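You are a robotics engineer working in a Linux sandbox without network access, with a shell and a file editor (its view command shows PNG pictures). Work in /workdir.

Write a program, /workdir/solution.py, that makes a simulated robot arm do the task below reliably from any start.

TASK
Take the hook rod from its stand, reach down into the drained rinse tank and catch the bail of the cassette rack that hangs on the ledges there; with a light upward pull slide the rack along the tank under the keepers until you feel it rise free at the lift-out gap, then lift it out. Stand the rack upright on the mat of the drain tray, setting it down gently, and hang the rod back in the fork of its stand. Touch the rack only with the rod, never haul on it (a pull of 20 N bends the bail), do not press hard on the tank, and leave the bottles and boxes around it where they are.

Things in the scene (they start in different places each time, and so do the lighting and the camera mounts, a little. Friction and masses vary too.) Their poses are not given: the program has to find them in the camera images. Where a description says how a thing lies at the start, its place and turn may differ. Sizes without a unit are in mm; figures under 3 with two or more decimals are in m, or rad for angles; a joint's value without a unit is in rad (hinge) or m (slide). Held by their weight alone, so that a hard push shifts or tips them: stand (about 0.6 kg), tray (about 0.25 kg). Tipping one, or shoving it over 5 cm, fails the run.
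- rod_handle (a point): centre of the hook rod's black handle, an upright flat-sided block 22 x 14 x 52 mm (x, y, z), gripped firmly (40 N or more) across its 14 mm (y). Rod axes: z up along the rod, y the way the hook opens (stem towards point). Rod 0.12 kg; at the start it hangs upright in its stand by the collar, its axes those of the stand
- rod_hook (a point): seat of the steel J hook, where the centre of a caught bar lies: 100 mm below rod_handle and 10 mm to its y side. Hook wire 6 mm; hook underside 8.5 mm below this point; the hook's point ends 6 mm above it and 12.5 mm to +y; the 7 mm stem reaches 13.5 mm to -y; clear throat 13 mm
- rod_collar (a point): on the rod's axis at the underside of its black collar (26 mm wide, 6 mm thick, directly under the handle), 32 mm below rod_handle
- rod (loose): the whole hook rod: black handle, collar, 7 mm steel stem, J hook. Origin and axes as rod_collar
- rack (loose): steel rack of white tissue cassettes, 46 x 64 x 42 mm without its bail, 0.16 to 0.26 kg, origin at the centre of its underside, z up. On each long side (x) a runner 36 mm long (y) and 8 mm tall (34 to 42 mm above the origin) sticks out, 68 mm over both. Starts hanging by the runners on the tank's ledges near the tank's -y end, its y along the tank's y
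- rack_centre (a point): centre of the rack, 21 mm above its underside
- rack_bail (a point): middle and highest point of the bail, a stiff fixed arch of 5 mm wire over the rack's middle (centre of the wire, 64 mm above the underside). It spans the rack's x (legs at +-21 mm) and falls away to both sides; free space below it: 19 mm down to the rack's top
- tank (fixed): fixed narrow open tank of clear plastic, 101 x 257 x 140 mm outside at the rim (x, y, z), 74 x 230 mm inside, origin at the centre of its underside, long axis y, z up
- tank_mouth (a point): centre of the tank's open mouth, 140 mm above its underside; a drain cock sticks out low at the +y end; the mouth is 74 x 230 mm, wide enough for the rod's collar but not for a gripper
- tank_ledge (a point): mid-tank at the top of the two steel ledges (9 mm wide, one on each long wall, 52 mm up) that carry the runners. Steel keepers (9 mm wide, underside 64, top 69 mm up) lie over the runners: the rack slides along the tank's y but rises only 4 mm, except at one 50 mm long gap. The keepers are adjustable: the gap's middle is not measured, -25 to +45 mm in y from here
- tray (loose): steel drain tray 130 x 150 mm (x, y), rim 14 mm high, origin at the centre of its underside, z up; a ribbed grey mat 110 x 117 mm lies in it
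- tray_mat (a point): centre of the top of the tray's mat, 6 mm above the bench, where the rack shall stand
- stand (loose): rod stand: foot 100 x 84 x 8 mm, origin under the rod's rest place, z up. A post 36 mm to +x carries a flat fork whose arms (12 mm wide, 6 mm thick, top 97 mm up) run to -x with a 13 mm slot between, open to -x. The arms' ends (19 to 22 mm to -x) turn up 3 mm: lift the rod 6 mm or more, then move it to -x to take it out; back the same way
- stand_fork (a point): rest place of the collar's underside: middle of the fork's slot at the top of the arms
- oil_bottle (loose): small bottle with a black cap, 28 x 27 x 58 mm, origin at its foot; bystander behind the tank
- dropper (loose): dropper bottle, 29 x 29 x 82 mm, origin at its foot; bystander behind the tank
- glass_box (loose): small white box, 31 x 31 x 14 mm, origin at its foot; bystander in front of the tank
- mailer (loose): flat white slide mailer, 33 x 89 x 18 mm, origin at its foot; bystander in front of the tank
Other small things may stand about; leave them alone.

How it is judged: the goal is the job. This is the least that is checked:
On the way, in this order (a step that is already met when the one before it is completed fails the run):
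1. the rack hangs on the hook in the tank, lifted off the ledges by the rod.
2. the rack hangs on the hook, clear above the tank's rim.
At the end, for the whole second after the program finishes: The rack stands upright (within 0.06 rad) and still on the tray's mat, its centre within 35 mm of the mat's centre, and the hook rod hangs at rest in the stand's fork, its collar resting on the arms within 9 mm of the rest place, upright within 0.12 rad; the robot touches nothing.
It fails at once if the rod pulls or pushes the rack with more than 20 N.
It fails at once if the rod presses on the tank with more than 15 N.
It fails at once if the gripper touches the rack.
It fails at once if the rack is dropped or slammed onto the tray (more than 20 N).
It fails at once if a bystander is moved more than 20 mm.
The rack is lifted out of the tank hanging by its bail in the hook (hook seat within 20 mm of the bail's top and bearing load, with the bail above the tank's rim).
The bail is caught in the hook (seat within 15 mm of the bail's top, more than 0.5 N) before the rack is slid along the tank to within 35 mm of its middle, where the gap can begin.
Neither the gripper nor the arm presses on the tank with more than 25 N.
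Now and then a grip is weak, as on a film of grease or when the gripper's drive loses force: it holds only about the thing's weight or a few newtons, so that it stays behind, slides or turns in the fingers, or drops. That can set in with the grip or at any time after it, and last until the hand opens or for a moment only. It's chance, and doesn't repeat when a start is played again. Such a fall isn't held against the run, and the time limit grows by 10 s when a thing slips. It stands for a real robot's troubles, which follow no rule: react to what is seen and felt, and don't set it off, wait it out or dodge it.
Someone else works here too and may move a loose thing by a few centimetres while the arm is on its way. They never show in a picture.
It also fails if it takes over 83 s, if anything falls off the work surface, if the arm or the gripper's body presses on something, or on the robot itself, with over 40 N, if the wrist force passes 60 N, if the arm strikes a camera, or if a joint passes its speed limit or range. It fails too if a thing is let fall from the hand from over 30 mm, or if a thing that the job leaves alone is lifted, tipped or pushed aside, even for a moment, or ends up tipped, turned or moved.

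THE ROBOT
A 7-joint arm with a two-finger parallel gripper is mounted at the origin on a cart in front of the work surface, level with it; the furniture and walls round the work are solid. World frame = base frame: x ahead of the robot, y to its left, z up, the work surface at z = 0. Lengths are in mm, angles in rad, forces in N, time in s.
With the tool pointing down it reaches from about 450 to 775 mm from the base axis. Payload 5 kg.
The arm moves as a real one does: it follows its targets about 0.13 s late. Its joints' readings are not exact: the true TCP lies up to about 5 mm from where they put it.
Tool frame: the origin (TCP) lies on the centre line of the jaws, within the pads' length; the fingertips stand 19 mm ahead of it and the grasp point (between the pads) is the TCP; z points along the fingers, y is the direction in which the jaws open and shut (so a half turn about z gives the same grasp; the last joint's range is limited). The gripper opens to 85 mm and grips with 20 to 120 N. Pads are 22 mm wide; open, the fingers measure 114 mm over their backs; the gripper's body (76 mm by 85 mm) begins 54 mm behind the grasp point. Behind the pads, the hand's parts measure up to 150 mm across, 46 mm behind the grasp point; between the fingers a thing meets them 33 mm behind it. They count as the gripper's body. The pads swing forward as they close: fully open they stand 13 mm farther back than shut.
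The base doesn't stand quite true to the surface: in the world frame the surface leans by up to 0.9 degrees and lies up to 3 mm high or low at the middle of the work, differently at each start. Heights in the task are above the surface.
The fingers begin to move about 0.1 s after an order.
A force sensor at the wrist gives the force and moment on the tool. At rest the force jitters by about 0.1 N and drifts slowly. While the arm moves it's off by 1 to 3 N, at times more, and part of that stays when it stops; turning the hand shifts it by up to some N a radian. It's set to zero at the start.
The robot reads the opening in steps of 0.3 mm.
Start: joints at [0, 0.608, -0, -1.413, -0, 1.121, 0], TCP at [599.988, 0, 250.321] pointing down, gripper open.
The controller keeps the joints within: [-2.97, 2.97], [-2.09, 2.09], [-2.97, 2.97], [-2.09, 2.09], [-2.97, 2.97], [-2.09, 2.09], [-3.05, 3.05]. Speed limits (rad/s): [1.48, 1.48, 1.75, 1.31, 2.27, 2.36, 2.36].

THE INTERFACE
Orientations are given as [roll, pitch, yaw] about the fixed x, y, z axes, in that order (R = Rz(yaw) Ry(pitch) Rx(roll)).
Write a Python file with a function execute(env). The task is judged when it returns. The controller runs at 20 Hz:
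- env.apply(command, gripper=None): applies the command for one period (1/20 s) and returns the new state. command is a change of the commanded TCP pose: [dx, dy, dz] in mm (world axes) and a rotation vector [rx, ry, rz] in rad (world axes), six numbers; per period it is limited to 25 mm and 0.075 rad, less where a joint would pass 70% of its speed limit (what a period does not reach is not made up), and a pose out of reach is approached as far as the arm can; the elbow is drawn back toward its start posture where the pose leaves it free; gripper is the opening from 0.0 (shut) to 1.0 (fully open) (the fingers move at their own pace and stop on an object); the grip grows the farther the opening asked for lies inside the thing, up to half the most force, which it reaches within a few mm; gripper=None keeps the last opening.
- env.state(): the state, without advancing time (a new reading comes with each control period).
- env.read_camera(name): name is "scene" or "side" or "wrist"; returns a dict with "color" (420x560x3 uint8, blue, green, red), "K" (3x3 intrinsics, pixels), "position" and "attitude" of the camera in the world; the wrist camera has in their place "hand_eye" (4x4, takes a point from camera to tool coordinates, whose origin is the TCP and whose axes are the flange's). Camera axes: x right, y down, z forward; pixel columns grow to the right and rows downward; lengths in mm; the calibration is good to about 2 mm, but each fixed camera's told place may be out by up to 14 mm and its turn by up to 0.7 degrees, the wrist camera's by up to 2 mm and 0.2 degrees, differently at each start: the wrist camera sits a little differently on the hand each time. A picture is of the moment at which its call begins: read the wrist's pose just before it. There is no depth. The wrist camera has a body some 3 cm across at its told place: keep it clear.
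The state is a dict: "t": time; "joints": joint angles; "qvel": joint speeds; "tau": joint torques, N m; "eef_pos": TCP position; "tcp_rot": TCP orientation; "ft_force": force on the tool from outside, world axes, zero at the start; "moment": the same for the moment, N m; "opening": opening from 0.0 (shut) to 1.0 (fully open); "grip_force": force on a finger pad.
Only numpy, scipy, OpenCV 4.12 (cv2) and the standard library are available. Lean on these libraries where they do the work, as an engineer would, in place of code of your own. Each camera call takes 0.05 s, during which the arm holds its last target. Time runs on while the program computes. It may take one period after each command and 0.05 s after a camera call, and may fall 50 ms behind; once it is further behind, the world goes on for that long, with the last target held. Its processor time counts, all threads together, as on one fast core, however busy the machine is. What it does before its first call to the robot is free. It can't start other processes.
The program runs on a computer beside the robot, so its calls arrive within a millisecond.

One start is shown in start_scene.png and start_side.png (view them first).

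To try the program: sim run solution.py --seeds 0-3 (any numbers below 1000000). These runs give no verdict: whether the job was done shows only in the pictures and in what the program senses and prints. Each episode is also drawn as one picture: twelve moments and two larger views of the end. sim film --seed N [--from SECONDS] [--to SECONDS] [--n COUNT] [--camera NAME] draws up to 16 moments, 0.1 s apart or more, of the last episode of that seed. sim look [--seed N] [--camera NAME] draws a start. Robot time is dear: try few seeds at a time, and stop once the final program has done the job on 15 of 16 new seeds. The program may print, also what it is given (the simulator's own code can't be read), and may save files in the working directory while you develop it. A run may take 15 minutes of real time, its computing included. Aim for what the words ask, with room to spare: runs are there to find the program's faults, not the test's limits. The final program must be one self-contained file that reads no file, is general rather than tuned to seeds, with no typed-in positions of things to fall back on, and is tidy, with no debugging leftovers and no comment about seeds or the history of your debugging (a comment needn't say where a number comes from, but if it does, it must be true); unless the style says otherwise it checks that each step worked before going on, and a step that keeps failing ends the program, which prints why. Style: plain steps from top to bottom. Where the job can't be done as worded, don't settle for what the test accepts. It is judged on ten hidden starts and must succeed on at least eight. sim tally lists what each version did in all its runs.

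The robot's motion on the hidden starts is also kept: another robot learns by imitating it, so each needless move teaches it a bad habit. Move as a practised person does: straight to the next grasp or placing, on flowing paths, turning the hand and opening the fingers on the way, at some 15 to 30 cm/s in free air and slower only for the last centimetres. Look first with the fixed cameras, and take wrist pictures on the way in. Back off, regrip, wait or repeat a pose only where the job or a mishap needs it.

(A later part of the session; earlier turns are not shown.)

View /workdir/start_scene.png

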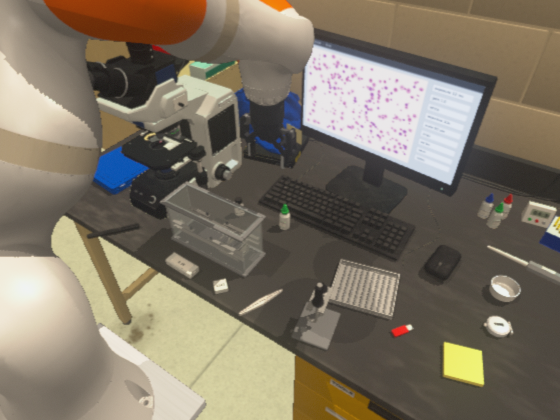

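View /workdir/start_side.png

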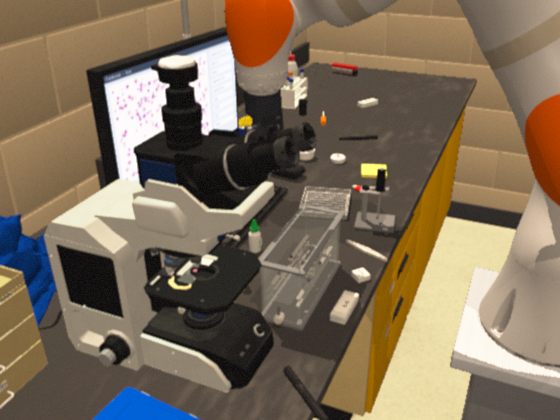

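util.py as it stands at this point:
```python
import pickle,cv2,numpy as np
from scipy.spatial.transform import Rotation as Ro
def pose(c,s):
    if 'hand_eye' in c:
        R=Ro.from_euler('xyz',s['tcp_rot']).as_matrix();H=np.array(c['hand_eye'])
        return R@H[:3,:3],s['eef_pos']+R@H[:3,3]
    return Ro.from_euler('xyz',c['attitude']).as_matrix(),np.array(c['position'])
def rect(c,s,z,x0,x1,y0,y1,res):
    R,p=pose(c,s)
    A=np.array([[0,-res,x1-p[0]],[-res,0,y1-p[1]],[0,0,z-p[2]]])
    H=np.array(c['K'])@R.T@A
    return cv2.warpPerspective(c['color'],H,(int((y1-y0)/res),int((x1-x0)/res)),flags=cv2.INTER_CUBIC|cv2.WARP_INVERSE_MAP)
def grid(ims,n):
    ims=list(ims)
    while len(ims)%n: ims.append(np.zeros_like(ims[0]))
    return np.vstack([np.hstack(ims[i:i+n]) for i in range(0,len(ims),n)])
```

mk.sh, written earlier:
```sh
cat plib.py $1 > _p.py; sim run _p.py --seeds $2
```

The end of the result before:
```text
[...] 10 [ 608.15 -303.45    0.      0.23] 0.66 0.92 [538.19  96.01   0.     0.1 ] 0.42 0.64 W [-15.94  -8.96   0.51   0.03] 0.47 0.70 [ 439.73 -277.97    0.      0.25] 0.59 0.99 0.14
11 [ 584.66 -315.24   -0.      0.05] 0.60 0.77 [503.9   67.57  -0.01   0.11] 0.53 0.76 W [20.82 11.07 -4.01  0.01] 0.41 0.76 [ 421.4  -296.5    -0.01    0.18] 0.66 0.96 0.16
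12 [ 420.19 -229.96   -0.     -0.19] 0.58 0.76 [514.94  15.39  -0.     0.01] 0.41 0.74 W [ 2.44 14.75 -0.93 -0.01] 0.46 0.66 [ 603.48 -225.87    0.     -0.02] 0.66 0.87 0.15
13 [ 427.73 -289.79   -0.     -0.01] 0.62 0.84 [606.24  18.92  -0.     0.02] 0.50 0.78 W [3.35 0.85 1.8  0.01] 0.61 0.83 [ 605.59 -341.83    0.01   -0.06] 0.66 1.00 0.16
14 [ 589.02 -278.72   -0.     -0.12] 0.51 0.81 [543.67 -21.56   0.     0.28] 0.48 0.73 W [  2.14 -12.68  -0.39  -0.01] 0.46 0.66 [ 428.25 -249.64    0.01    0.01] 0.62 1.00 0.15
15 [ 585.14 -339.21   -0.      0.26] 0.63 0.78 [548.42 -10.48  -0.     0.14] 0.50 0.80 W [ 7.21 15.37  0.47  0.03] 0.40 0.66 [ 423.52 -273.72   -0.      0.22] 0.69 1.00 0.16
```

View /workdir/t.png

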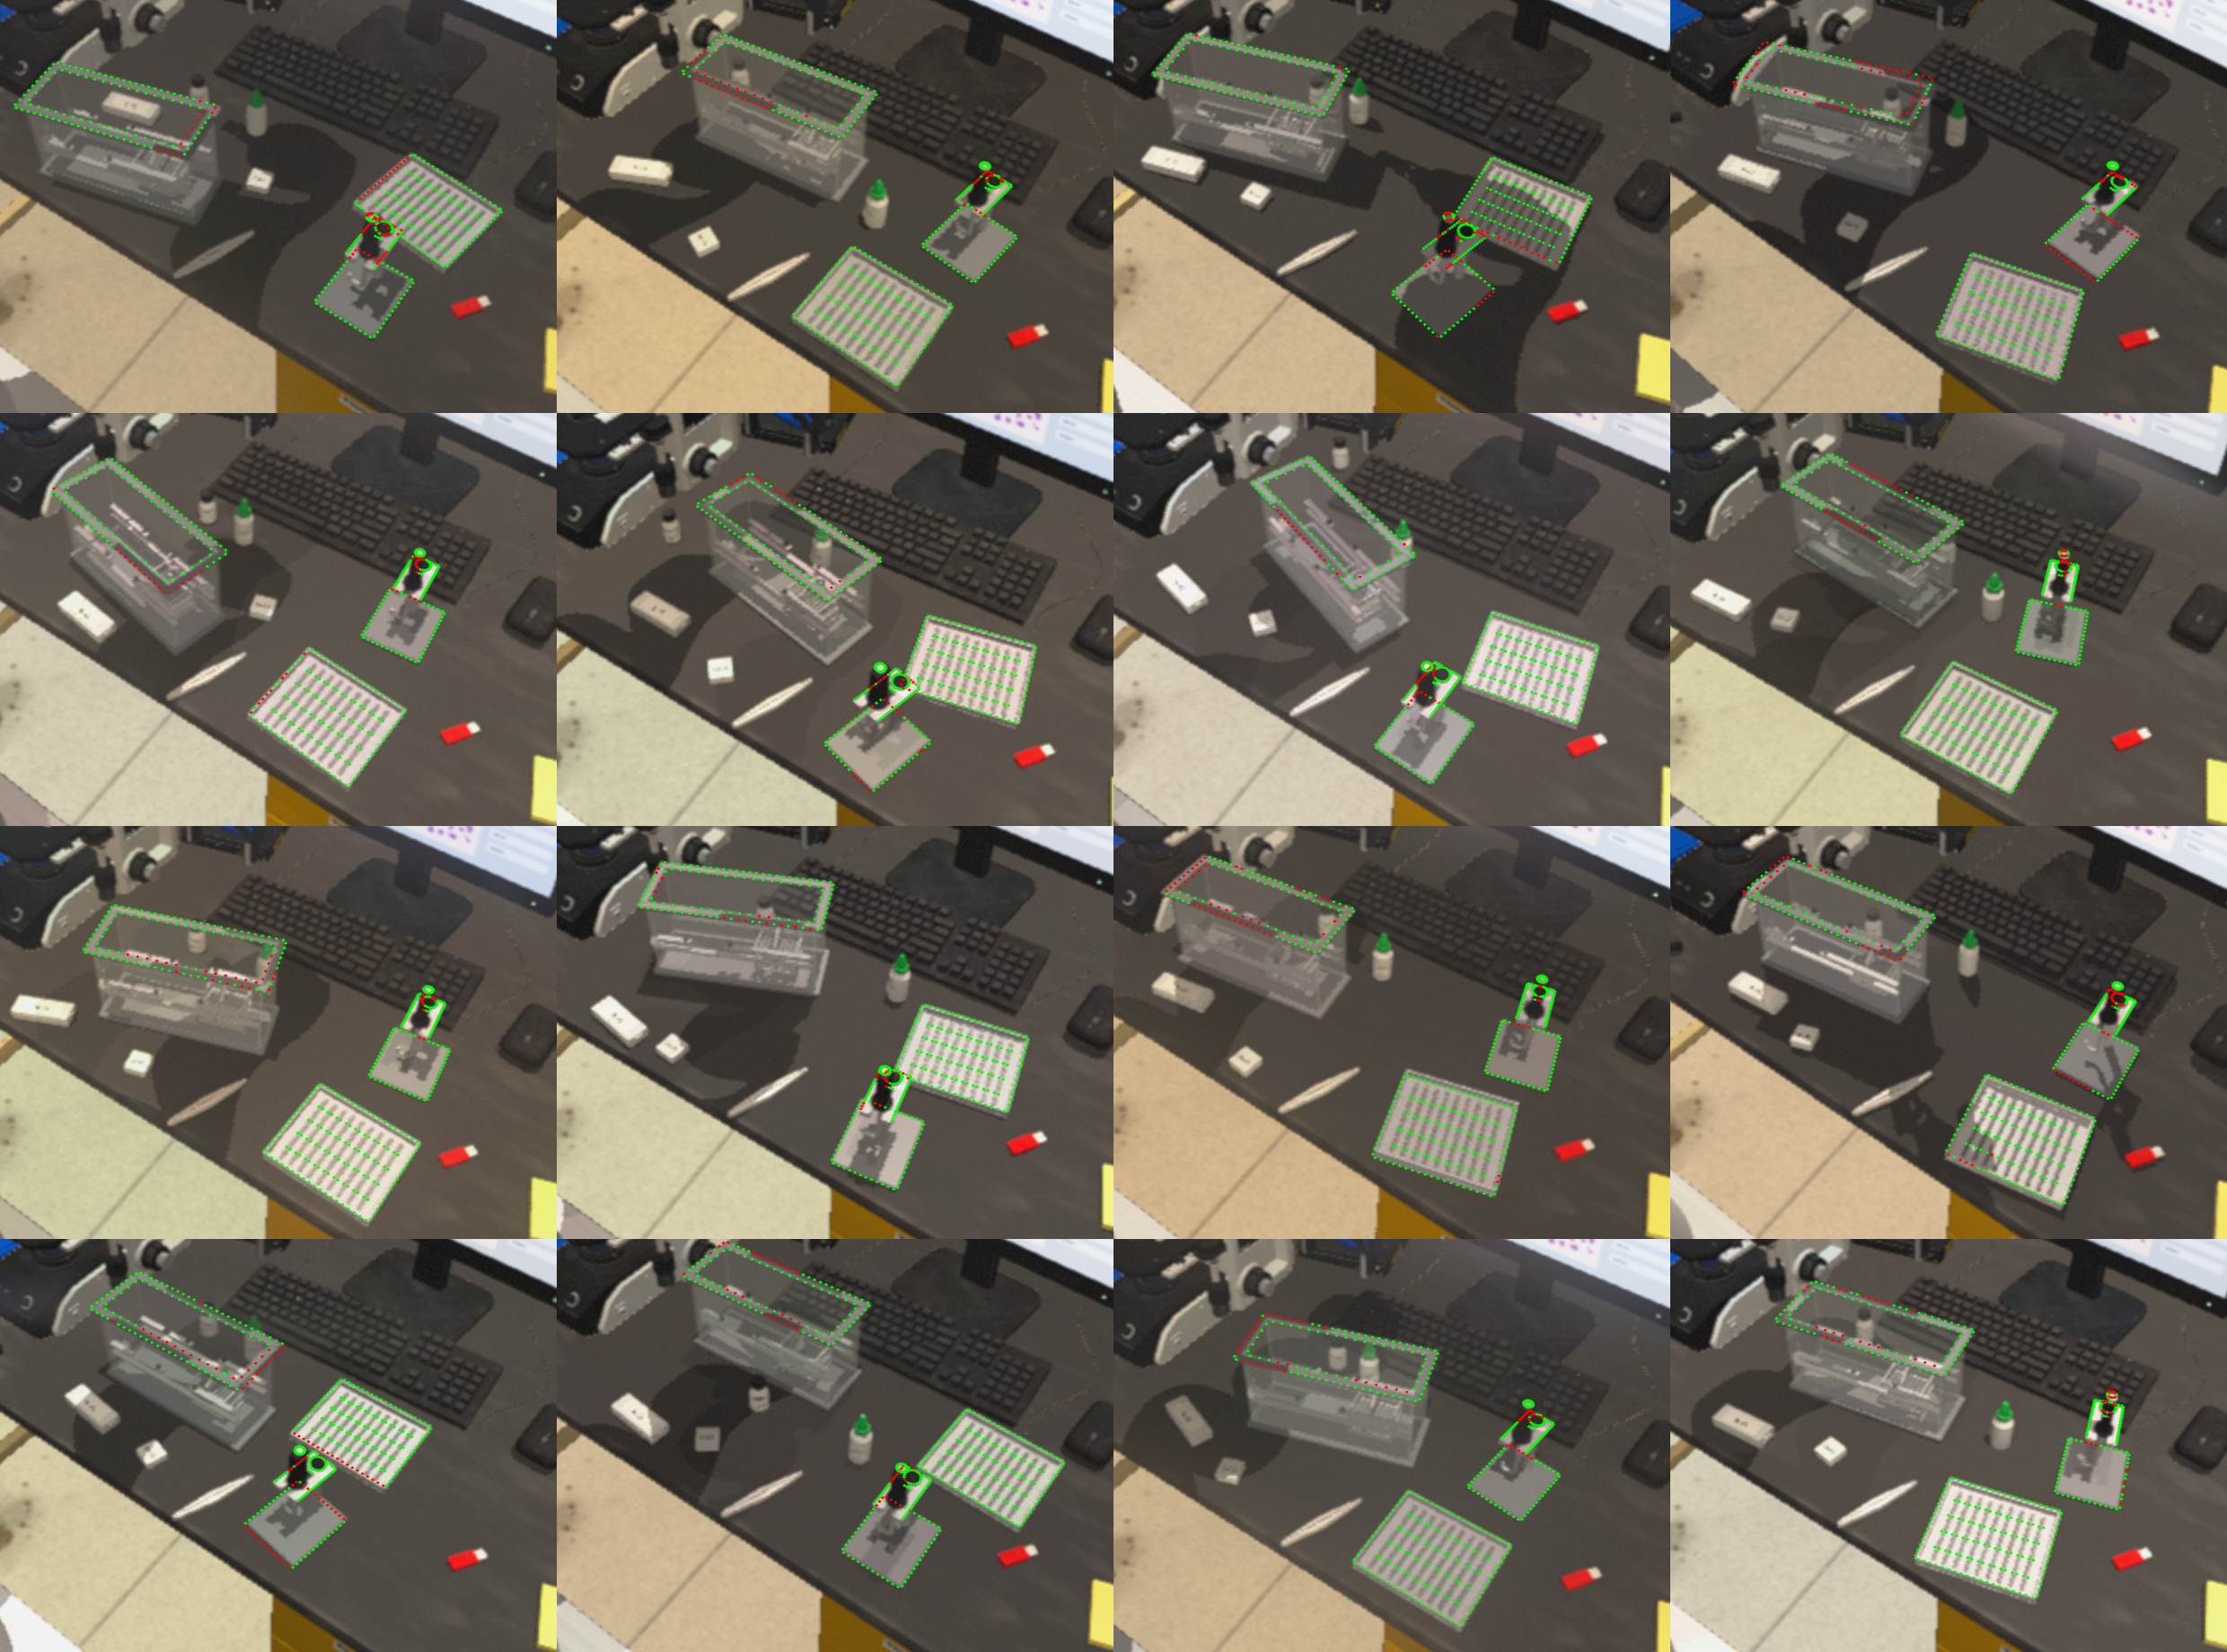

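```bash
cd /workdir; cat > p2.py <<'E'
def rz(a): return Ro.from_euler('z',a).as_matrix()
def execute(env):
    a=A(env)
    S=np.array([591.4,-301.05,1.8]);sy=-.139;T=np.array([588.25,8.75,.84]);ty=.0805
    st=lambda *v:S+rz(sy)@v
    tk=lambda *v:T+rz(ty)@v
    def mark(n): print(n,round(a.s['t'],2),a.s['eef_pos'].round(1),a.s['ft_force'].round(2),round(a.s['opening']*85,1),round(a.s['grip_force'],1))
    def feel(d,v,lim,n):
        f0=np.mean([l['ft_force'] for l in a.log[-3:]],0)
        for i in range(n):
            a.step(a.p+np.array(d)*v/20)
            if np.linalg.norm(a.s['ft_force']-f0)>lim: break
        for i in range(8): a.step(a.p)
    a.go(st(0,0,200),sy,g=.5,wait=0);a.pic()
    a.go(st(0,0,131),v=100);a.pic();mark('at')
    for i in range(16): a.step(a.p,g=0)
    a.pic();mark('shut')
    a.go(st(0,0,140),v=30);mark('lift')
    a.go(st(-45,0,140),v=80);a.pic();mark('out')
    a.go(st(-45,0,270));
    a.go(tk(0,-62-22+10-0,270),ty);a.pic();
    a.go(tk(0,-62-20-10,270),ty);a.pic();
    a.go(tk(0,-92,220));a.pic()
    a.go(tk(0,-92,178));a.pic();mark('above')
    feel([0,0,-1],6,1.5,60);mark('touch');a.pic()
    a.go(a.p+[0,0,3],v=20);mark('up')
    feel(rz(ty)@[0,1,0],15,1.0,27);mark('in');a.pic()
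    feel([0,0,1],8,5,80);mark('pull');a.pic()
    feel(rz(ty)@[0,1,0],20,6,120);mark('slid');a.pic()
    a.save('d/p2.pkl')
E
sh mk.sh p2.py 1; python3 - <<'E'
from util import *
log,pics=pickle.load(open('d/p2.pkl','rb'))
cv2.imwrite('t.png',grid([cv2.resize(c['color'][60:360,130:430],None,fx=1.7,fy=1.7,interpolation=cv2.INTER_CUBIC) for c,s in pics],4))
np.set_printoptions(precision=2,suppress=True,linewidth=200)
for i,l in enumerate(log):
  if 4.3<l['t']<6.5 or (l['t']>15.5 and (i%2==0)): print(round(l['t'],2),l['cmd'],l['eef_pos']-l['cmd'],l['ft_force'],l['moment'],round(l['opening']*85,1),round(l['grip_force'],1))
E
```

View /workdir/t.png

```text
seed 1: ran (27.65 s)
  peaks (forces smoothed over 0.04 s; joint_speed as a share of its limit): {'wrist_N': 21.79, 'joint_speed': 0.21}
  printed:
    at 4.6 [ 591.4 -301.1  132.8] [-0.02 -0.   -0.4 ] 42.6 0.0
    shut 5.45 [ 591.5 -301.1  132.9] [-0.24  0.06  2.11] 13.3 58.5
    lift 6.35 [ 591.4 -301.   141.7] [-0.38  0.16 -1.55] 13.3 58.3
    out 7.55 [ 546.8 -294.8  141.8] [-0.22  0.05 -1.06] 13.3 58.3
    above 14.35 [595.6 -82.9 178.9] [ 0.2   0.25 -1.06] 13.3 58.3
    touch 17.8 [595.6 -82.9 160.8] [-0.06  0.92 -1.1 ] 13.3 58.4
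    up 18.45 [595.6 -83.  163.8] [-0.02 -0.01 -0.99] 13.3 58.4
    in 20.2 [594.  -62.8 163.8] [ 0.18 -0.45 -1.18] 13.3 58.3
    pull 24.05 [593.6 -62.7 190.2] [ 2.360e+00 -2.000e-02 -2.187e+01] 13.3 58.5
    slid 26.3 [590.7 -27.1 190.4] [  0.25  -2.64 -16.26] 13.3 59.6
seed 1 drawn, picture: /workdir/pics/film_20_1.png
1 run
4.35 [ 591.4  -301.05  132.8 ] [-0.06  0.02  1.46] [-0.44  0.48 -0.44] [ 0.02 -0.   -0.  ] 42.6 0.0
4.4 [ 591.4  -301.05  132.8 ] [-0.05  0.03  0.67] [-0.36  0.26 -0.3 ] [-0.01 -0.   -0.  ] 42.6 0.0
4.45 [ 591.4  -301.05  132.8 ] [-0.04  0.03  0.3 ] [-0.37 -0.04 -0.4 ] [ 0.01  0.01 -0.01] 42.6 0.0
4.5 [ 591.4  -301.05  132.8 ] [-0.02  0.01  0.14] [-0.09  0.05  0.01] [-0. -0. -0.] 42.6 0.0
4.55 [ 591.4  -301.05  132.8 ] [-0.01 -0.    0.06] [-0.15  0.06 -0.29] [ 0.01  0.01 -0.  ] 42.6 0.0
4.6 [ 591.4  -301.05  132.8 ] [-0.   -0.    0.03] [-0.02 -0.   -0.4 ] [-0.01 -0.   -0.  ] 42.6 0.0
4.7 [ 591.4  -301.05  132.8 ] [-0.   -0.01  0.01] [-0.4  -0.08 -0.28] [ 0.    0.01 -0.  ] 42.6 0.0
4.75 [ 591.4  -301.05  132.8 ] [0.01 0.   0.  ] [-0.16  0.17 -0.24] [ 0.01 -0.01 -0.  ] 42.6 0.0
4.8 [ 591.4  -301.05  132.8 ] [ 0.   -0.01  0.01] [-0.07  0.2  -0.29] [-0.    0.01 -0.  ] 36.7 0.0
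4.85 [ 591.4  -301.05  132.8 ] [0.01 0.01 0.  ] [-0.08  0.06 -0.39] [ 0.01 -0.    0.  ] 29.3 0.0
4.9 [ 591.4  -301.05  132.8 ] [-0. -0.  0.] [-0.3  -0.02 -0.13] [ 0.01  0.02 -0.  ] 21.9 0.0
4.95 [ 591.4  -301.05  132.8 ] [ 0.01 -0.03  0.02] [-0.06 -0.25 -0.08] [ 0.17 -0.05  0.01] 14.5 0.8
5.0 [ 591.4  -301.05  132.8 ] [ 0.08 -0.03  0.11] [-0.24 -0.09  1.57] [ 0.01  0.03 -0.01] 13.3 58.5
5.05 [ 591.4  -301.05  132.8 ] [ 0.07 -0.03  0.11] [-0.19  0.16  2.24] [ 0.01  0.01 -0.  ] 13.3 58.5
5.1 [ 591.4  -301.05  132.8 ] [ 0.07 -0.02  0.1 ] [-0.17  0.31  1.86] [ 0.01  0.02 -0.  ] 13.3 58.5
5.15 [ 591.4  -301.05  132.8 ] [ 0.07 -0.02  0.1 ] [-0.17  0.15  2.28] [ 0.02  0.   -0.01] 13.3 58.5
5.2 [ 591.4  -301.05  132.8 ] [ 0.07 -0.03  0.1 ] [-0.13  0.2   2.07] [ 0.02  0.02 -0.01] 13.3 58.5
5.25 [ 591.4  -301.05  132.8 ] [ 0.07 -0.02  0.11] [-0.29  0.06  2.09] [0.01 0.01 0.  ] 13.3 58.5
5.3 [ 591.4  -301.05  132.8 ] [ 0.06 -0.03  0.11] [-0.1   0.07  2.19] [0.02 0.02 0.  ] 13.3 58.5
5.35 [ 591.4  -301.05  132.8 ] [ 0.06 -0.04  0.11] [-0.14  0.17  2.05] [ 0.    0.02 -0.01] 13.3 58.5
5.4 [ 591.4  -301.05  132.8 ] [ 0.07 -0.02  0.11] [-0.18  0.04  2.24] [ 0.    0.01 -0.01] 13.3 58.5
5.45 [ 591.4  -301.05  132.8 ] [ 0.06 -0.02  0.1 ] [-0.24  0.06  2.11] [ 0.01  0.02 -0.  ] 13.3 58.5
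5.55 [ 591.4  -301.05  133.01] [ 0.06 -0.02 -0.1 ] [-0.17  0.11  1.94] [ 0.    0.01 -0.  ] 13.3 58.5
5.6 [ 591.4  -301.05  133.58] [ 0.03 -0.   -0.64] [-0.07  0.03 -0.28] [-0.03 -0.04 -0.  ] 13.3 58.4
5.65 [ 591.4  -301.05  134.44] [-0.02  0.01 -1.34] [-0.3   0.03 -1.78] [-0.    0.01 -0.01] 13.3 58.3
5.7 [ 591.4  -301.05  135.5 ] [-0.05  0.02 -1.95] [-0.29 -0.04 -1.53] [-0.01  0.01 -0.01] 13.3 58.3
5.75 [ 591.4  -301.05  136.69] [-0.06  0.03 -2.41] [ 0.05  0.43 -1.34] [-0.   -0.01  0.  ] 13.3 58.3
5.8 [ 591.4  -301.05  137.91] [-0.05  0.02 -2.7 ] [ 0.08 -0.11 -1.34] [-0.   -0.01  0.  ] 13.3 58.3
5.85 [ 591.4  -301.05  139.1 ] [-0.04  0.03 -2.81] [-0.15 -0.02 -1.36] [-0.    0.01  0.01] 13.3 58.3
5.9 [ 591.4  -301.05  140.16] [-0.04  0.02 -2.73] [-0.39  0.51 -1.29] [0.01 0.01 0.01] 13.3 58.3
5.95 [ 591.4  -301.05  141.02] [-0.03  0.01 -2.45] [-0.55  0.47 -1.46] [-0.    0.01 -0.  ] 13.3 58.3
6.0 [ 591.4  -301.05  141.59] [-0.02  0.01 -1.99] [-0.91 -0.25 -0.91] [-0.01  0.01 -0.01] 13.3 58.3
6.05 [ 591.4  -301.05  141.8 ] [-0.01  0.01 -1.33] [ 0.18  0.04 -0.78] [-0.01 -0.   -0.  ] 13.3 58.3
6.1 [ 591.4  -301.05  141.8 ] [-0.01  0.   -0.71] [-0.03  0.38 -0.91] [-0.01  0.01  0.01] 13.3 58.3
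6.15 [ 591.4  -301.05  141.8 ] [-0.01  0.01 -0.36] [-0.12  0.33 -1.17] [0.   0.01 0.  ] 13.3 58.3
6.2 [ 591.4  -301.05  141.8 ] [-0.01  0.01 -0.19] [-0.32  0.43 -1.14] [0.   0.   0.01] 13.3 58.3
6.25 [ 591.4  -301.05  141.8 ] [-0.02  0.01 -0.11] [-0.31  0.42 -1.19] [-0.01  0.    0.01] 13.3 58.3
6.3 [ 591.4  -301.05  141.8 ] [-0.03  0.01 -0.08] [-0.28  0.26 -1.43] [0.01 0.01 0.01] 13.3 58.3
6.35 [ 591.4  -301.05  141.8 ] [-0.03  0.01 -0.07] [-0.38  0.16 -1.55] [-0.    0.01  0.  ] 13.3 58.3
6.4 [ 591.   -300.99  141.8 ] [ 0.36 -0.04 -0.06] [-0.3   0.25 -1.32] [-0.01 -0.   -0.  ] 13.3 58.3
6.45 [ 589.87 -300.84  141.8 ] [ 1.38 -0.18 -0.05] [ 0.07  0.26 -1.44] [ 0.   -0.01  0.  ] 13.3 58.3
15.55 [595.65 -82.95 171.94] [-0.04 -0.01  0.67] [ 0.11  0.12 -1.29] [0. 0. 0.] 13.3 58.3
15.65 [595.65 -82.95 171.34] [-0.04  0.01  0.67] [-0.    0.04 -1.49] [ 0.   -0.01 -0.  ] 13.3 58.3
15.75 [595.65 -82.95 170.74] [-0.03 -0.    0.67] [-0.24  0.46 -1.48] [ 0.   -0.01  0.02] 13.3 58.3
15.85 [595.65 -82.95 170.14] [-0.03  0.    0.67] [-0.16  0.38 -1.15] [0.01 0.01 0.01] 13.3 58.3
15.95 [595.65 -82.95 169.54] [-0.04  0.    0.67] [-0.23  0.18 -1.26] [-0.01 -0.   -0.01] 13.3 58.3
16.05 [595.65 -82.95 168.94] [-0.03  0.    0.67] [-0.38  0.19 -1.11] [ 0. -0.  0.] 13.3 58.3
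16.15 [595.65 -82.95 168.34] [-0.03  0.    0.68] [ 0.    0.04 -1.1 ] [-0.    0.01  0.  ] 13.3 58.3
16.25 [595.65 -82.95 167.74] [-0.04  0.    0.67] [-0.21  0.19 -1.1 ] [ 0.01 -0.01  0.  ] 13.3 58.3
16.35 [595.65 -82.95 167.14] [-0.04 -0.    0.67] [-0.14  0.02 -1.11] [-0.01  0.   -0.  ] 13.3 58.3
16.45 [595.65 -82.95 166.54] [-0.04 -0.    0.67] [ 0.15  0.17 -1.05] [-0.01  0.    0.  ] 13.3 58.3
16.55 [595.65 -82.95 165.94] [-0.03 -0.    0.67] [-0.21  0.39 -1.11] [ 0.    0.   -0.01] 13.3 58.3
16.65 [595.65 -82.95 165.34] [-0.04  0.01  0.67] [-0.01  0.51 -0.82] [0.02 0.01 0.01] 13.3 58.3
16.75 [595.65 -82.95 164.74] [-0.03  0.03  0.68] [-0.36  0.81 -0.34] [0.14 0.   0.  ] 13.3 58.3
16.85 [595.65 -82.95 164.14] [-0.02  0.06  0.69] [-0.11  0.93 -0.59] [ 0.17  0.01 -0.01] 13.3 58.3
16.95 [595.65 -82.95 163.54] [-0.03  0.05  0.68] [-0.31  0.73 -0.33] [ 0.18  0.01 -0.  ] 13.3 58.3
17.05 [595.65 -82.95 162.94] [-0.02  0.05  0.7 ] [-0.01  0.82 -0.07] [0.18 0.01 0.  ] 13.3 58.4
17.15 [595.65 -82.95 162.34] [-0.02  0.06  0.69] [ 0.14  1.18 -0.36] [ 0.18  0.   -0.01] 13.3 58.4
17.25 [595.65 -82.95 161.74] [-0.03  0.05  0.68] [ 0.04  1.06 -0.78] [0.17 0.01 0.02] 13.3 58.4
17.35 [595.65 -82.95 161.14] [-0.04  0.05  0.67] [ 0.2   0.81 -1.37] [0.14 0.02 0.01] 13.3 58.4
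17.45 [595.65 -82.95 160.84] [-0.03  0.05  0.39] [ 0.13  1.   -0.9 ] [0.15 0.   0.  ] 13.3 58.4
17.55 [595.65 -82.95 160.84] [-0.05  0.05  0.05] [ 0.16  0.81 -1.11] [0.14 0.01 0.  ] 13.3 58.4
17.65 [595.65 -82.95 160.84] [-0.04  0.04 -0.03] [ 0.1   0.76 -1.06] [0.14 0.01 0.01] 13.3 58.4
17.75 [595.65 -82.95 160.84] [-0.04  0.06 -0.03] [ 0.34  0.72 -0.86] [0.15 0.01 0.  ] 13.3 58.4
17.9 [595.65 -82.95 161.06] [-0.05  0.05 -0.27] [ 0.18  0.93 -1.25] [0.14 0.02 0.  ] 13.3 58.4
18.0 [595.65 -82.95 162.34] [-0.07  0.04 -1.24] [ 0.04  0.84 -1.23] [0.11 0.02 0.02] 13.3 58.4
18.1 [595.65 -82.95 163.62] [-0.06  0.03 -1.49] [ 0.49  0.36 -1.21] [ 0.01 -0.    0.01] 13.3 58.4
18.2 [595.65 -82.95 163.84] [-0.02  0.   -0.61] [ 0.47 -0.05 -0.67] [-0.01  0.01  0.01] 13.3 58.4
18.3 [595.65 -82.95 163.84] [-0.02 -0.01 -0.16] [ 0.39 -0.04 -0.99] [-0.01 -0.    0.01] 13.3 58.4
18.4 [595.65 -82.95 163.84] [-0.03  0.01 -0.07] [ 0.4  -0.15 -1.07] [-0.01 -0.01 -0.01] 13.3 58.4
18.5 [595.59 -82.2  163.84] [ 0.03 -0.73 -0.04] [ 0.09 -0.35 -0.83] [-0.01  0.01 -0.  ] 13.3 58.4
18.6 [595.47 -80.71 163.84] [ 0.09 -1.56 -0.04] [ 0.05 -0.09 -1.15] [-0.    0.01  0.01] 13.3 58.4
18.7 [595.35 -79.21 163.84] [ 0.1  -1.73 -0.04] [ 0.48  0.07 -0.99] [ 0.01 -0.01  0.01] 13.3 58.4
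18.8 [595.23 -77.72 163.84] [ 0.11 -1.77 -0.05] [ 0.53  0.04 -1.4 ] [-0.01  0.01  0.  ] 13.3 58.4
18.9 [595.11 -76.22 163.84] [ 0.11 -1.78 -0.04] [ 0.3  -0.32 -0.85] [-0.    0.01 -0.  ] 13.3 58.4
19.0 [594.98 -74.73 163.84] [ 0.11 -1.77 -0.04] [ 0.28 -0.06 -1.31] [ 0.   -0.01 -0.01] 13.3 58.4
19.1 [594.86 -73.23 163.84] [ 0.11 -1.77 -0.04] [ 0.29  0.11 -1.35] [-0.  0. -0.] 13.3 58.4
19.2 [594.74 -71.74 163.84] [ 0.1  -1.78 -0.05] [ 0.08 -0.05 -0.96] [-0.01 -0.    0.  ] 13.3 58.4
19.3 [594.62 -70.24 163.84] [ 0.1  -1.77 -0.05] [ 0.39  0.02 -1.56] [-0.   -0.    0.02] 13.3 58.4
19.4 [594.5  -68.75 163.84] [ 0.11 -1.78 -0.04] [ 0.8  -0.25 -1.45] [-0.01  0.   -0.01] 13.3 58.4
19.5 [594.38 -67.25 163.84] [ 0.11 -1.78 -0.04] [ 0.12  0.01 -0.91] [-0.01  0.01  0.  ] 13.3 58.4
19.6 [594.26 -65.76 163.84] [ 0.11 -1.77 -0.04] [ 0.1  -0.02 -0.95] [-0.    0.   -0.01] 13.3 58.4
19.7 [594.14 -64.26 163.84] [ 0.1  -1.78 -0.04] [-0.42 -0.28 -0.93] [-0.01 -0.    0.  ] 13.3 58.4
19.8 [594.02 -62.77 163.84] [ 0.11 -1.78 -0.04] [ 0.43 -0.39 -1.26] [ 0. -0. -0.] 13.3 58.4
19.9 [594.02 -62.77 163.84] [ 0.01 -0.5  -0.04] [ 0.12  0.21 -1.56] [ 0.01  0.   -0.01] 13.3 58.4
20.0 [594.02 -62.77 163.84] [-0.03 -0.13 -0.05] [ 0.23 -0.31 -1.35] [-0.13 -0.01  0.  ] 13.3 58.3
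20.1 [594.02 -62.77 163.84] [-0.03 -0.06 -0.03] [ 0.18 -0.51 -1.58] [-0.13 -0.01  0.01] 13.3 58.3
20.2 [594.02 -62.77 163.84] [-0.04 -0.04 -0.05] [ 0.18 -0.45 -1.18] [-0.15 -0.    0.  ] 13.3 58.3
20.35 [594.02 -62.77 164.64] [-0.06 -0.04 -0.72] [ 0.27 -0.52 -1.69] [-0.12  0.    0.  ] 13.3 58.3
20.45 [594.02 -62.77 165.44] [-0.04 -0.04 -0.94] [ 0.57 -0.31 -1.84] [-0.12 -0.    0.01] 13.3 58.3
20.55 [594.02 -62.77 166.24] [-0.04 -0.03 -0.98] [ 0.45 -0.55 -1.28] [-0.12 -0.01 -0.  ] 13.3 58.3
20.65 [594.02 -62.77 167.04] [-0.03 -0.04 -0.99] [ 0.37 -0.75 -1.26] [-0.13 -0.01 -0.  ] 13.3 58.3
20.75 [594.02 -62.77 167.84] [-0.04 -0.04 -1.  ] [ 0.04 -0.72 -1.13] [-0.13 -0.02  0.  ] 13.3 58.3
20.85 [594.02 -62.77 168.64] [-0.04 -0.04 -0.99] [ 0.03 -0.68 -1.38] [-0.13 -0.   -0.01] 13.3 58.3
20.95 [594.02 -62.77 169.44] [-0.04 -0.05 -0.99] [ 0.12 -0.54 -1.54] [-0.12 -0.01  0.  ] 13.3 58.3
21.05 [594.02 -62.77 170.24] [-0.04 -0.04 -1.  ] [ 0.27 -0.44 -1.29] [-0.12 -0.   -0.  ] 13.3 58.3
21.15 [594.02 -62.77 171.04] [-0.03 -0.03 -0.99] [ 0.39 -0.51 -1.87] [-0.12 -0.02 -0.01] 13.3 58.3
21.25 [594.02 -62.77 171.84] [-0.03 -0.04 -0.99] [ 0.51 -0.4  -1.69] [-0.12 -0.    0.  ] 13.3 58.3
21.35 [594.02 -62.77 172.64] [-0.03 -0.04 -0.99] [ 0.11 -0.11 -1.41] [-0.12 -0.   -0.  ] 13.3 58.3
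21.45 [594.02 -62.77 173.44] [-0.04 -0.03 -0.99] [ 0.21 -0.19 -1.18] [-0.12 -0.02  0.02] 13.3 58.3
21.55 [594.02 -62.77 174.24] [-0.03 -0.03 -0.99] [ 0.33  0.22 -1.13] [-0.12 -0.01  0.01] 13.3 58.3
21.65 [594.02 -62.77 175.04] [-0.03 -0.04 -0.99] [ 0.26 -0.02 -1.2 ] [-0.14 -0.    0.01] 13.3 58.3
21.75 [594.02 -62.77 175.84] [-0.03 -0.03 -1.  ] [ 0.27 -0.18 -1.26] [-0.11 -0.01  0.  ] 13.3 58.3
21.85 [594.02 -62.77 176.64] [-0.04 -0.04 -1.  ] [ 0.37 -0.01 -1.03] [-0.11 -0.    0.01] 13.3 58.3
21.95 [594.02 -62.77 177.44] [-0.04 -0.03 -0.99] [ 0.11 -0.23 -1.56] [-0.12  0.   -0.  ] 13.3 58.3
22.05 [594.02 -62.77 178.24] [-0.04 -0.03 -0.99] [ 0.38 -0.42 -1.53] [-0.13 -0.01  0.02] 13.3 58.3
22.15 [594.02 -62.77 179.04] [-0.03 -0.03 -1.  ] [ 0.21 -0.09 -1.38] [-0.12 -0.01 -0.01] 13.3 58.3
22.25 [594.02 -62.77 179.84] [-0.03 -0.04 -1.  ] [ 0.53 -0.19 -1.26] [-0.12 -0.02 -0.  ] 13.3 58.3
22.35 [594.02 -62.77 180.64] [-0.03 -0.03 -0.99] [ 0.23 -0.3  -0.98] [-0.13 -0.01  0.01] 13.3 58.3
22.45 [594.02 -62.77 181.44] [-0.04 -0.02 -1.  ] [ 0.21 -0.24 -1.39] [-0.13 -0.01  0.  ] 13.3 58.3
22.55 [594.02 -62.77 182.24] [-0.03 -0.03 -0.99] [ 0.16 -0.14 -1.18] [-0.12 -0.02  0.  ] 13.3 58.3
22.65 [594.02 -62.77 183.04] [-0.03 -0.03 -0.99] [-0.12 -0.14 -1.09] [-0.12 -0.01 -0.  ] 13.3 58.3
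22.75 [594.02 -62.77 183.84] [-0.03 -0.03 -1.  ] [ 0.45 -0.04 -1.26] [-0.1  -0.01  0.01] 13.3 58.3
22.85 [594.02 -62.77 184.64] [-0.04 -0.04 -1.  ] [ 0.54 -0.16 -1.57] [-0.13 -0.01  0.01] 13.3 58.3
22.95 [594.02 -62.77 185.44] [-0.04 -0.03 -1.  ] [ 0.56  0.37 -1.01] [-0.12 -0.02  0.01] 13.3 58.3
23.05 [594.02 -62.77 186.24] [-0.07 -0.02 -1.03] [-0.06  0.66 -2.33] [-0.08 -0.    0.01] 13.3 58.3
23.15 [594.02 -62.77 187.04] [-0.1   0.   -1.08] [-0.11  0.5  -3.44] [-0.    0.01  0.01] 13.3 58.3
23.25 [594.02 -62.77 187.84] [-0.11  0.01 -1.09] [ 0.3   0.27 -3.55] [-0.01  0.01  0.  ] 13.3 58.3
23.35 [594.02 -62.77 188.64] [-0.11  0.01 -1.1 ] [-0.01  0.17 -3.43] [-0.03  0.    0.01] 13.3 58.3
23.45 [594.02 -62.77 189.44] [-0.11  0.01 -1.1 ] [ 0.29  0.57 -3.57] [-0.02  0.    0.01] 13.3 58.3
23.55 [594.02 -62.77 190.24] [-0.11  0.   -1.09] [ 0.3   0.57 -3.49] [-0.03 -0.01  0.01] 13.3 58.3
23.65 [594.02 -62.77 191.04] [-0.16  0.01 -1.19] [  0.46   0.11 -10.96] [-0.15 -0.16 -0.  ] 13.3 58.4
23.75 [594.02 -62.77 191.04] [-0.34  0.02 -0.89] [  1.9    0.23 -19.75] [-0.2  -0.52 -0.01] 13.3 58.5
23.85 [594.02 -62.77 191.04] [-0.39  0.02 -0.8 ] [  2.42  -0.13 -21.36] [-0.22 -0.62 -0.01] 13.3 58.5
23.95 [594.02 -62.77 191.04] [-0.4   0.02 -0.79] [  2.49   0.26 -21.73] [-0.23 -0.65 -0.02] 13.3 58.5
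24.05 [594.02 -62.77 191.04] [-0.41  0.03 -0.79] [  2.36  -0.02 -21.87] [-0.25 -0.65 -0.01] 13.3 58.5
24.2 [593.86 -60.77 191.04] [-0.24 -1.72 -0.78] [  2.86  -1.82 -21.38] [-0.75 -0.79 -0.01] 13.3 58.6
24.3 [593.7  -58.78 191.04] [-0.29 -2.47 -0.78] [  1.09  -3.3  -20.42] [-1.14 -0.25  0.01] 13.3 58.8
24.4 [593.54 -56.79 191.04] [-0.35 -2.6  -0.78] [  0.35  -2.91 -20.69] [-1.14 -0.09  0.02] 13.3 58.8
24.5 [593.38 -54.79 191.04] [-0.37 -2.61 -0.79] [  0.72  -2.94 -20.49] [-1.14 -0.06  0.03] 13.3 58.8
24.6 [593.22 -52.8  191.04] [-0.37 -2.63 -0.79] [  0.24  -3.15 -20.37] [-1.13 -0.06  0.02] 13.3 58.8
24.7 [593.05 -50.81 191.04] [-0.37 -2.63 -0.79] [  0.23  -2.52 -20.1 ] [-1.14 -0.05  0.02] 13.3 58.8
24.8 [592.89 -48.81 191.04] [-0.38 -2.63 -0.79] [  0.16  -2.9  -20.28] [-1.12 -0.05  0.01] 13.3 58.8
24.9 [592.73 -46.82 191.04] [-0.37 -2.63 -0.78] [  0.5   -3.1  -20.22] [-1.13 -0.06  0.02] 13.3 58.8
25.0 [592.57 -44.83 191.04] [-0.36 -2.64 -0.77] [  0.63  -3.15 -19.8 ] [-1.11 -0.06  0.02] 13.3 58.8
25.1 [592.41 -42.83 191.04] [-0.36 -2.63 -0.76] [  0.78  -2.81 -19.07] [-1.08 -0.05  0.03] 13.3 58.9
25.2 [592.25 -40.84 191.04] [-0.34 -2.6  -0.73] [  0.33  -2.65 -18.32] [-1.02 -0.05  0.02] 13.3 59.1
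25.3 [592.09 -38.85 191.04] [-0.33 -2.62 -0.73] [  0.43  -2.56 -18.31] [-1.03 -0.05  0.01] 13.3 59.1
25.4 [591.93 -36.85 191.04] [-0.33 -2.62 -0.72] [  0.02  -2.83 -18.2 ] [-1.01 -0.04  0.02] 13.3 59.2
25.5 [591.77 -34.86 191.04] [-0.32 -2.61 -0.7 ] [  0.19  -2.74 -18.47] [-0.99 -0.04  0.02] 13.3 59.3
25.6 [591.61 -32.86 191.04] [-0.31 -2.6  -0.7 ] [  0.3   -2.55 -17.65] [-0.96 -0.04  0.01] 13.3 59.3
25.7 [591.45 -30.87 191.04] [-0.3  -2.61 -0.69] [  0.94  -2.39 -17.6 ] [-0.94 -0.04  0.02] 13.3 59.4
25.8 [591.29 -28.88 191.04] [-0.29 -2.6  -0.67] [  0.08  -2.33 -16.97] [-0.92 -0.02  0.01] 13.3 59.4
25.9 [591.12 -26.88 191.04] [-0.29 -2.59 -0.65] [  0.02  -1.88 -16.48] [-0.87 -0.01  0.02] 13.3 59.5
26.0 [591.12 -26.88 191.04] [-0.42 -0.87 -0.63] [  0.34  -2.12 -15.88] [-0.84 -0.01  0.01] 13.3 59.6
26.1 [591.12 -26.88 191.04] [-0.45 -0.34 -0.63] [  0.39  -2.68 -16.29] [-0.86 -0.02  0.01] 13.3 59.6
26.2 [591.12 -26.88 191.04] [-0.46 -0.24 -0.63] [  0.21  -2.5  -16.33] [-0.86 -0.02  0.02] 13.3 59.6
26.3 [591.12 -26.88 191.04] [-0.47 -0.22 -0.63] [  0.25  -2.64 -16.26] [-0.87 -0.02  0.01] 13.3 59.6
```

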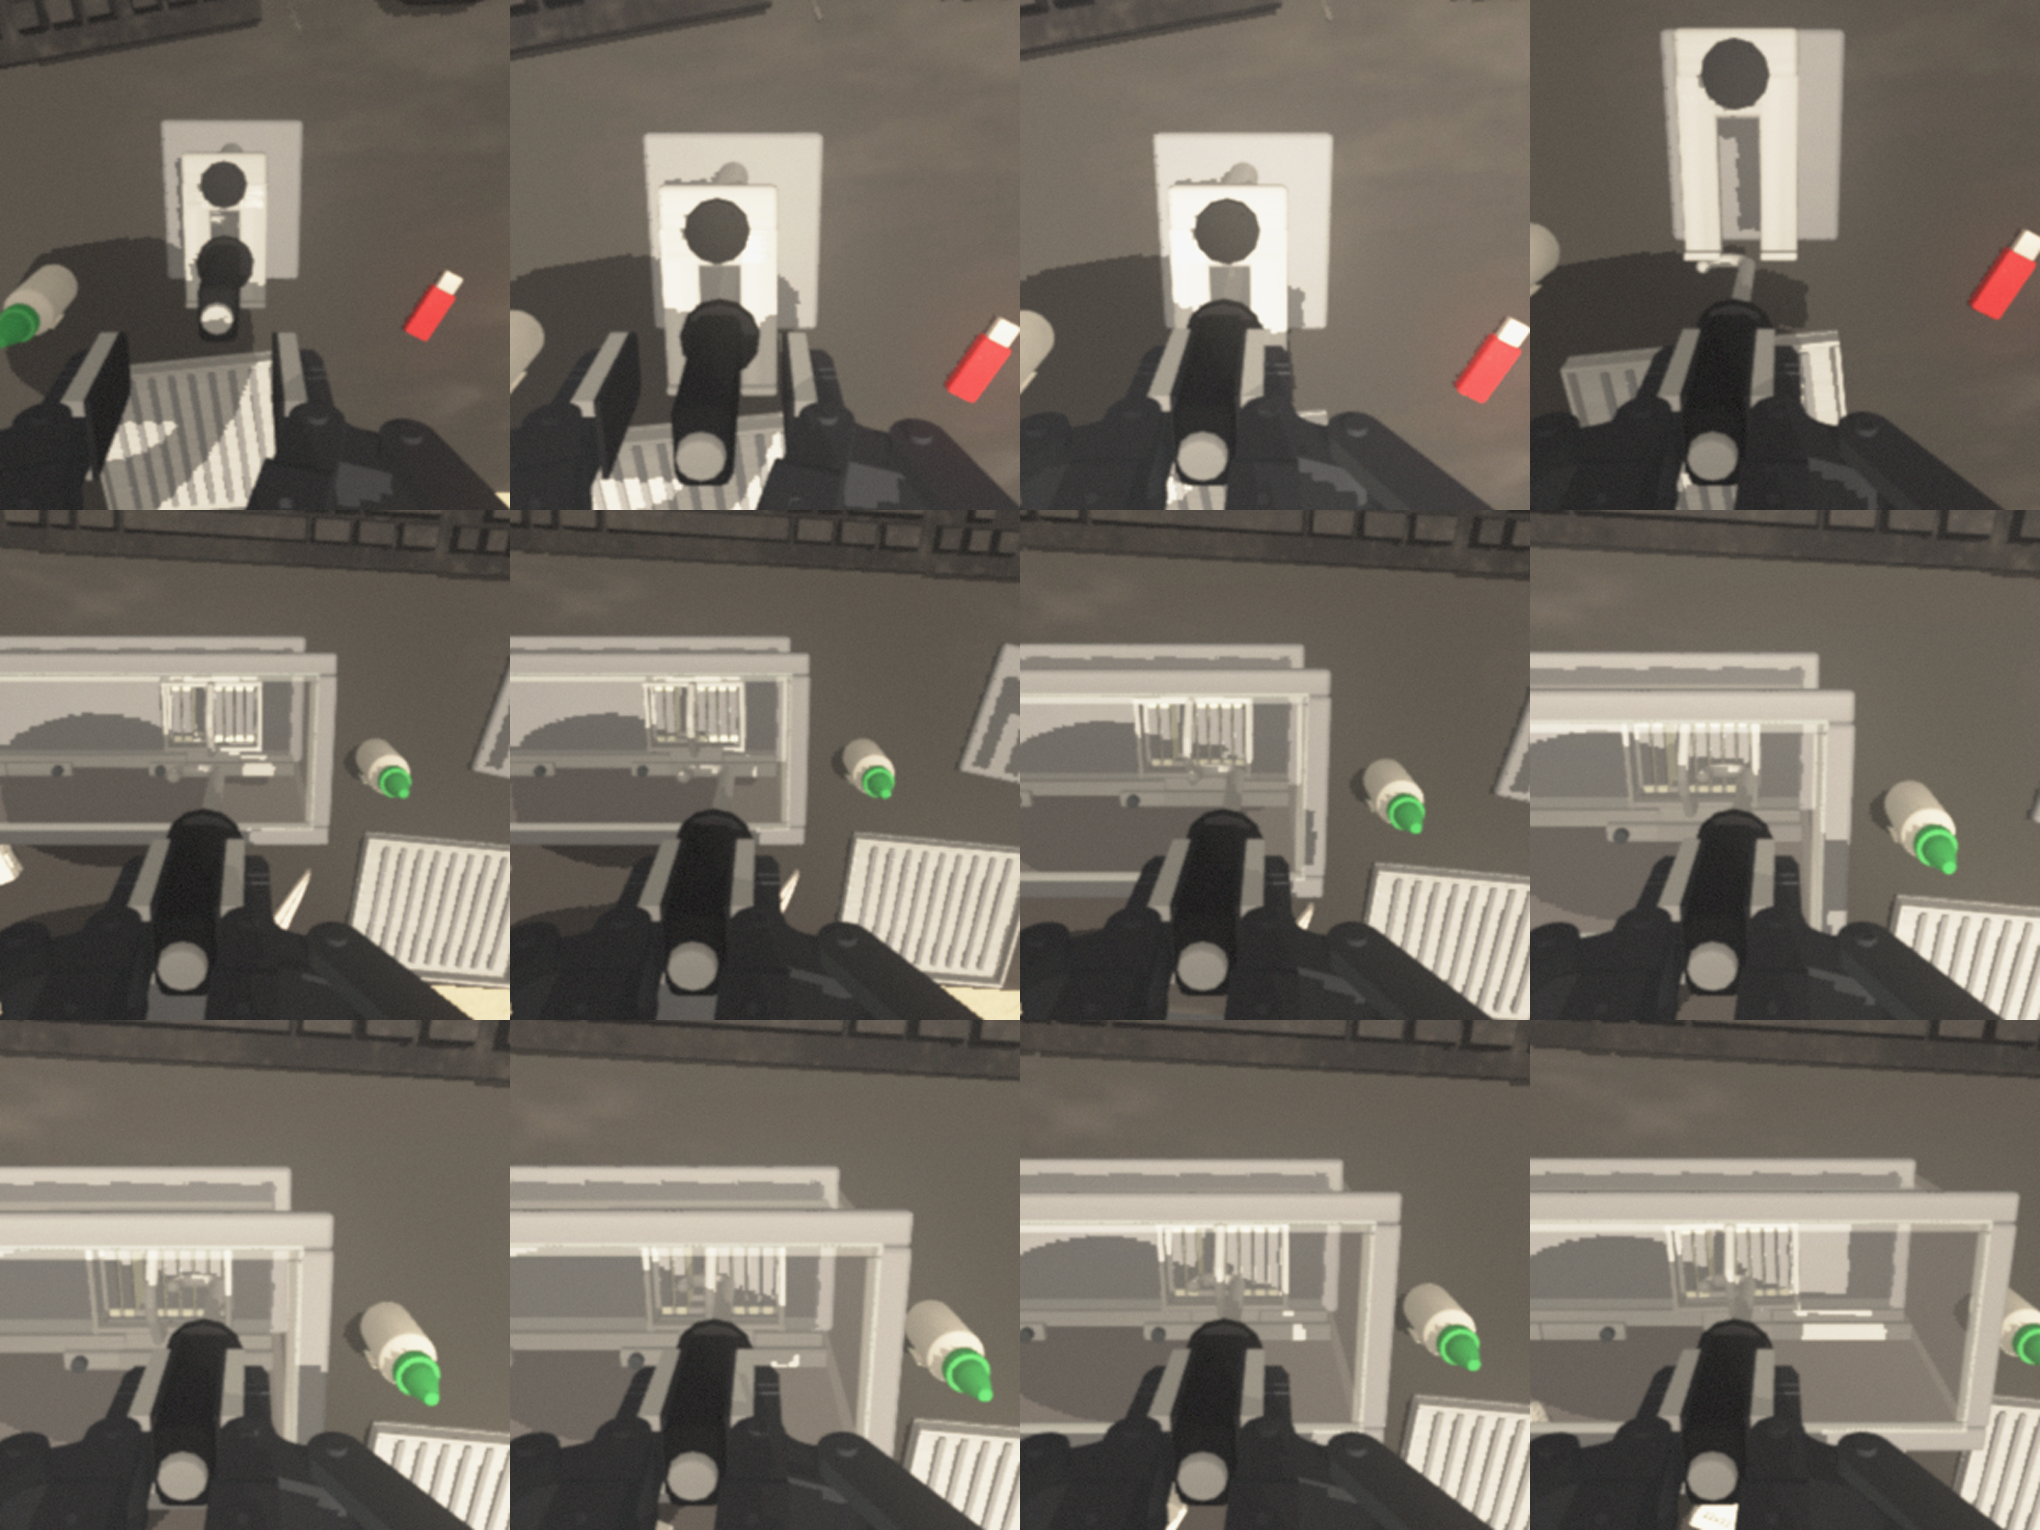

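```bash
cd /workdir; python3 - <<'E'
from util import *
log,pics=pickle.load(open('d/p1.pkl','rb'))
A=[];b=[]
for i in range(3,len(log)):
    if log[i]['t']-log[i-3]['t']<.16:
        x=[log[i-k]['eef_pos'] for k in range(3)];u=[log[i-k]['cmd'] for k in range(3)]
        for j in range(3): A.append([u[0][j]-x[1][j],u[1][j]-x[1][j]]);b.append(x[0][j]-x[1][j])
A=np.array(A);b=np.array(b);c=np.linalg.lstsq(A,b)[0];print(c,abs(A@c-b).max())
d=pickle.load(open('d/s1.pkl','rb'))
cv2.imwrite('t.png',np.hstack([cv2.resize(d['scene']['color'][20:260,40:320],None,fx=3,fy=3),cv2.resize(d['side']['color'][40:280,100:380],None,fx=3,fy=3)]))
E
```

View /workdir/t.png

```text
[-0.12770498  0.59771139] 0.19060437113518458
```

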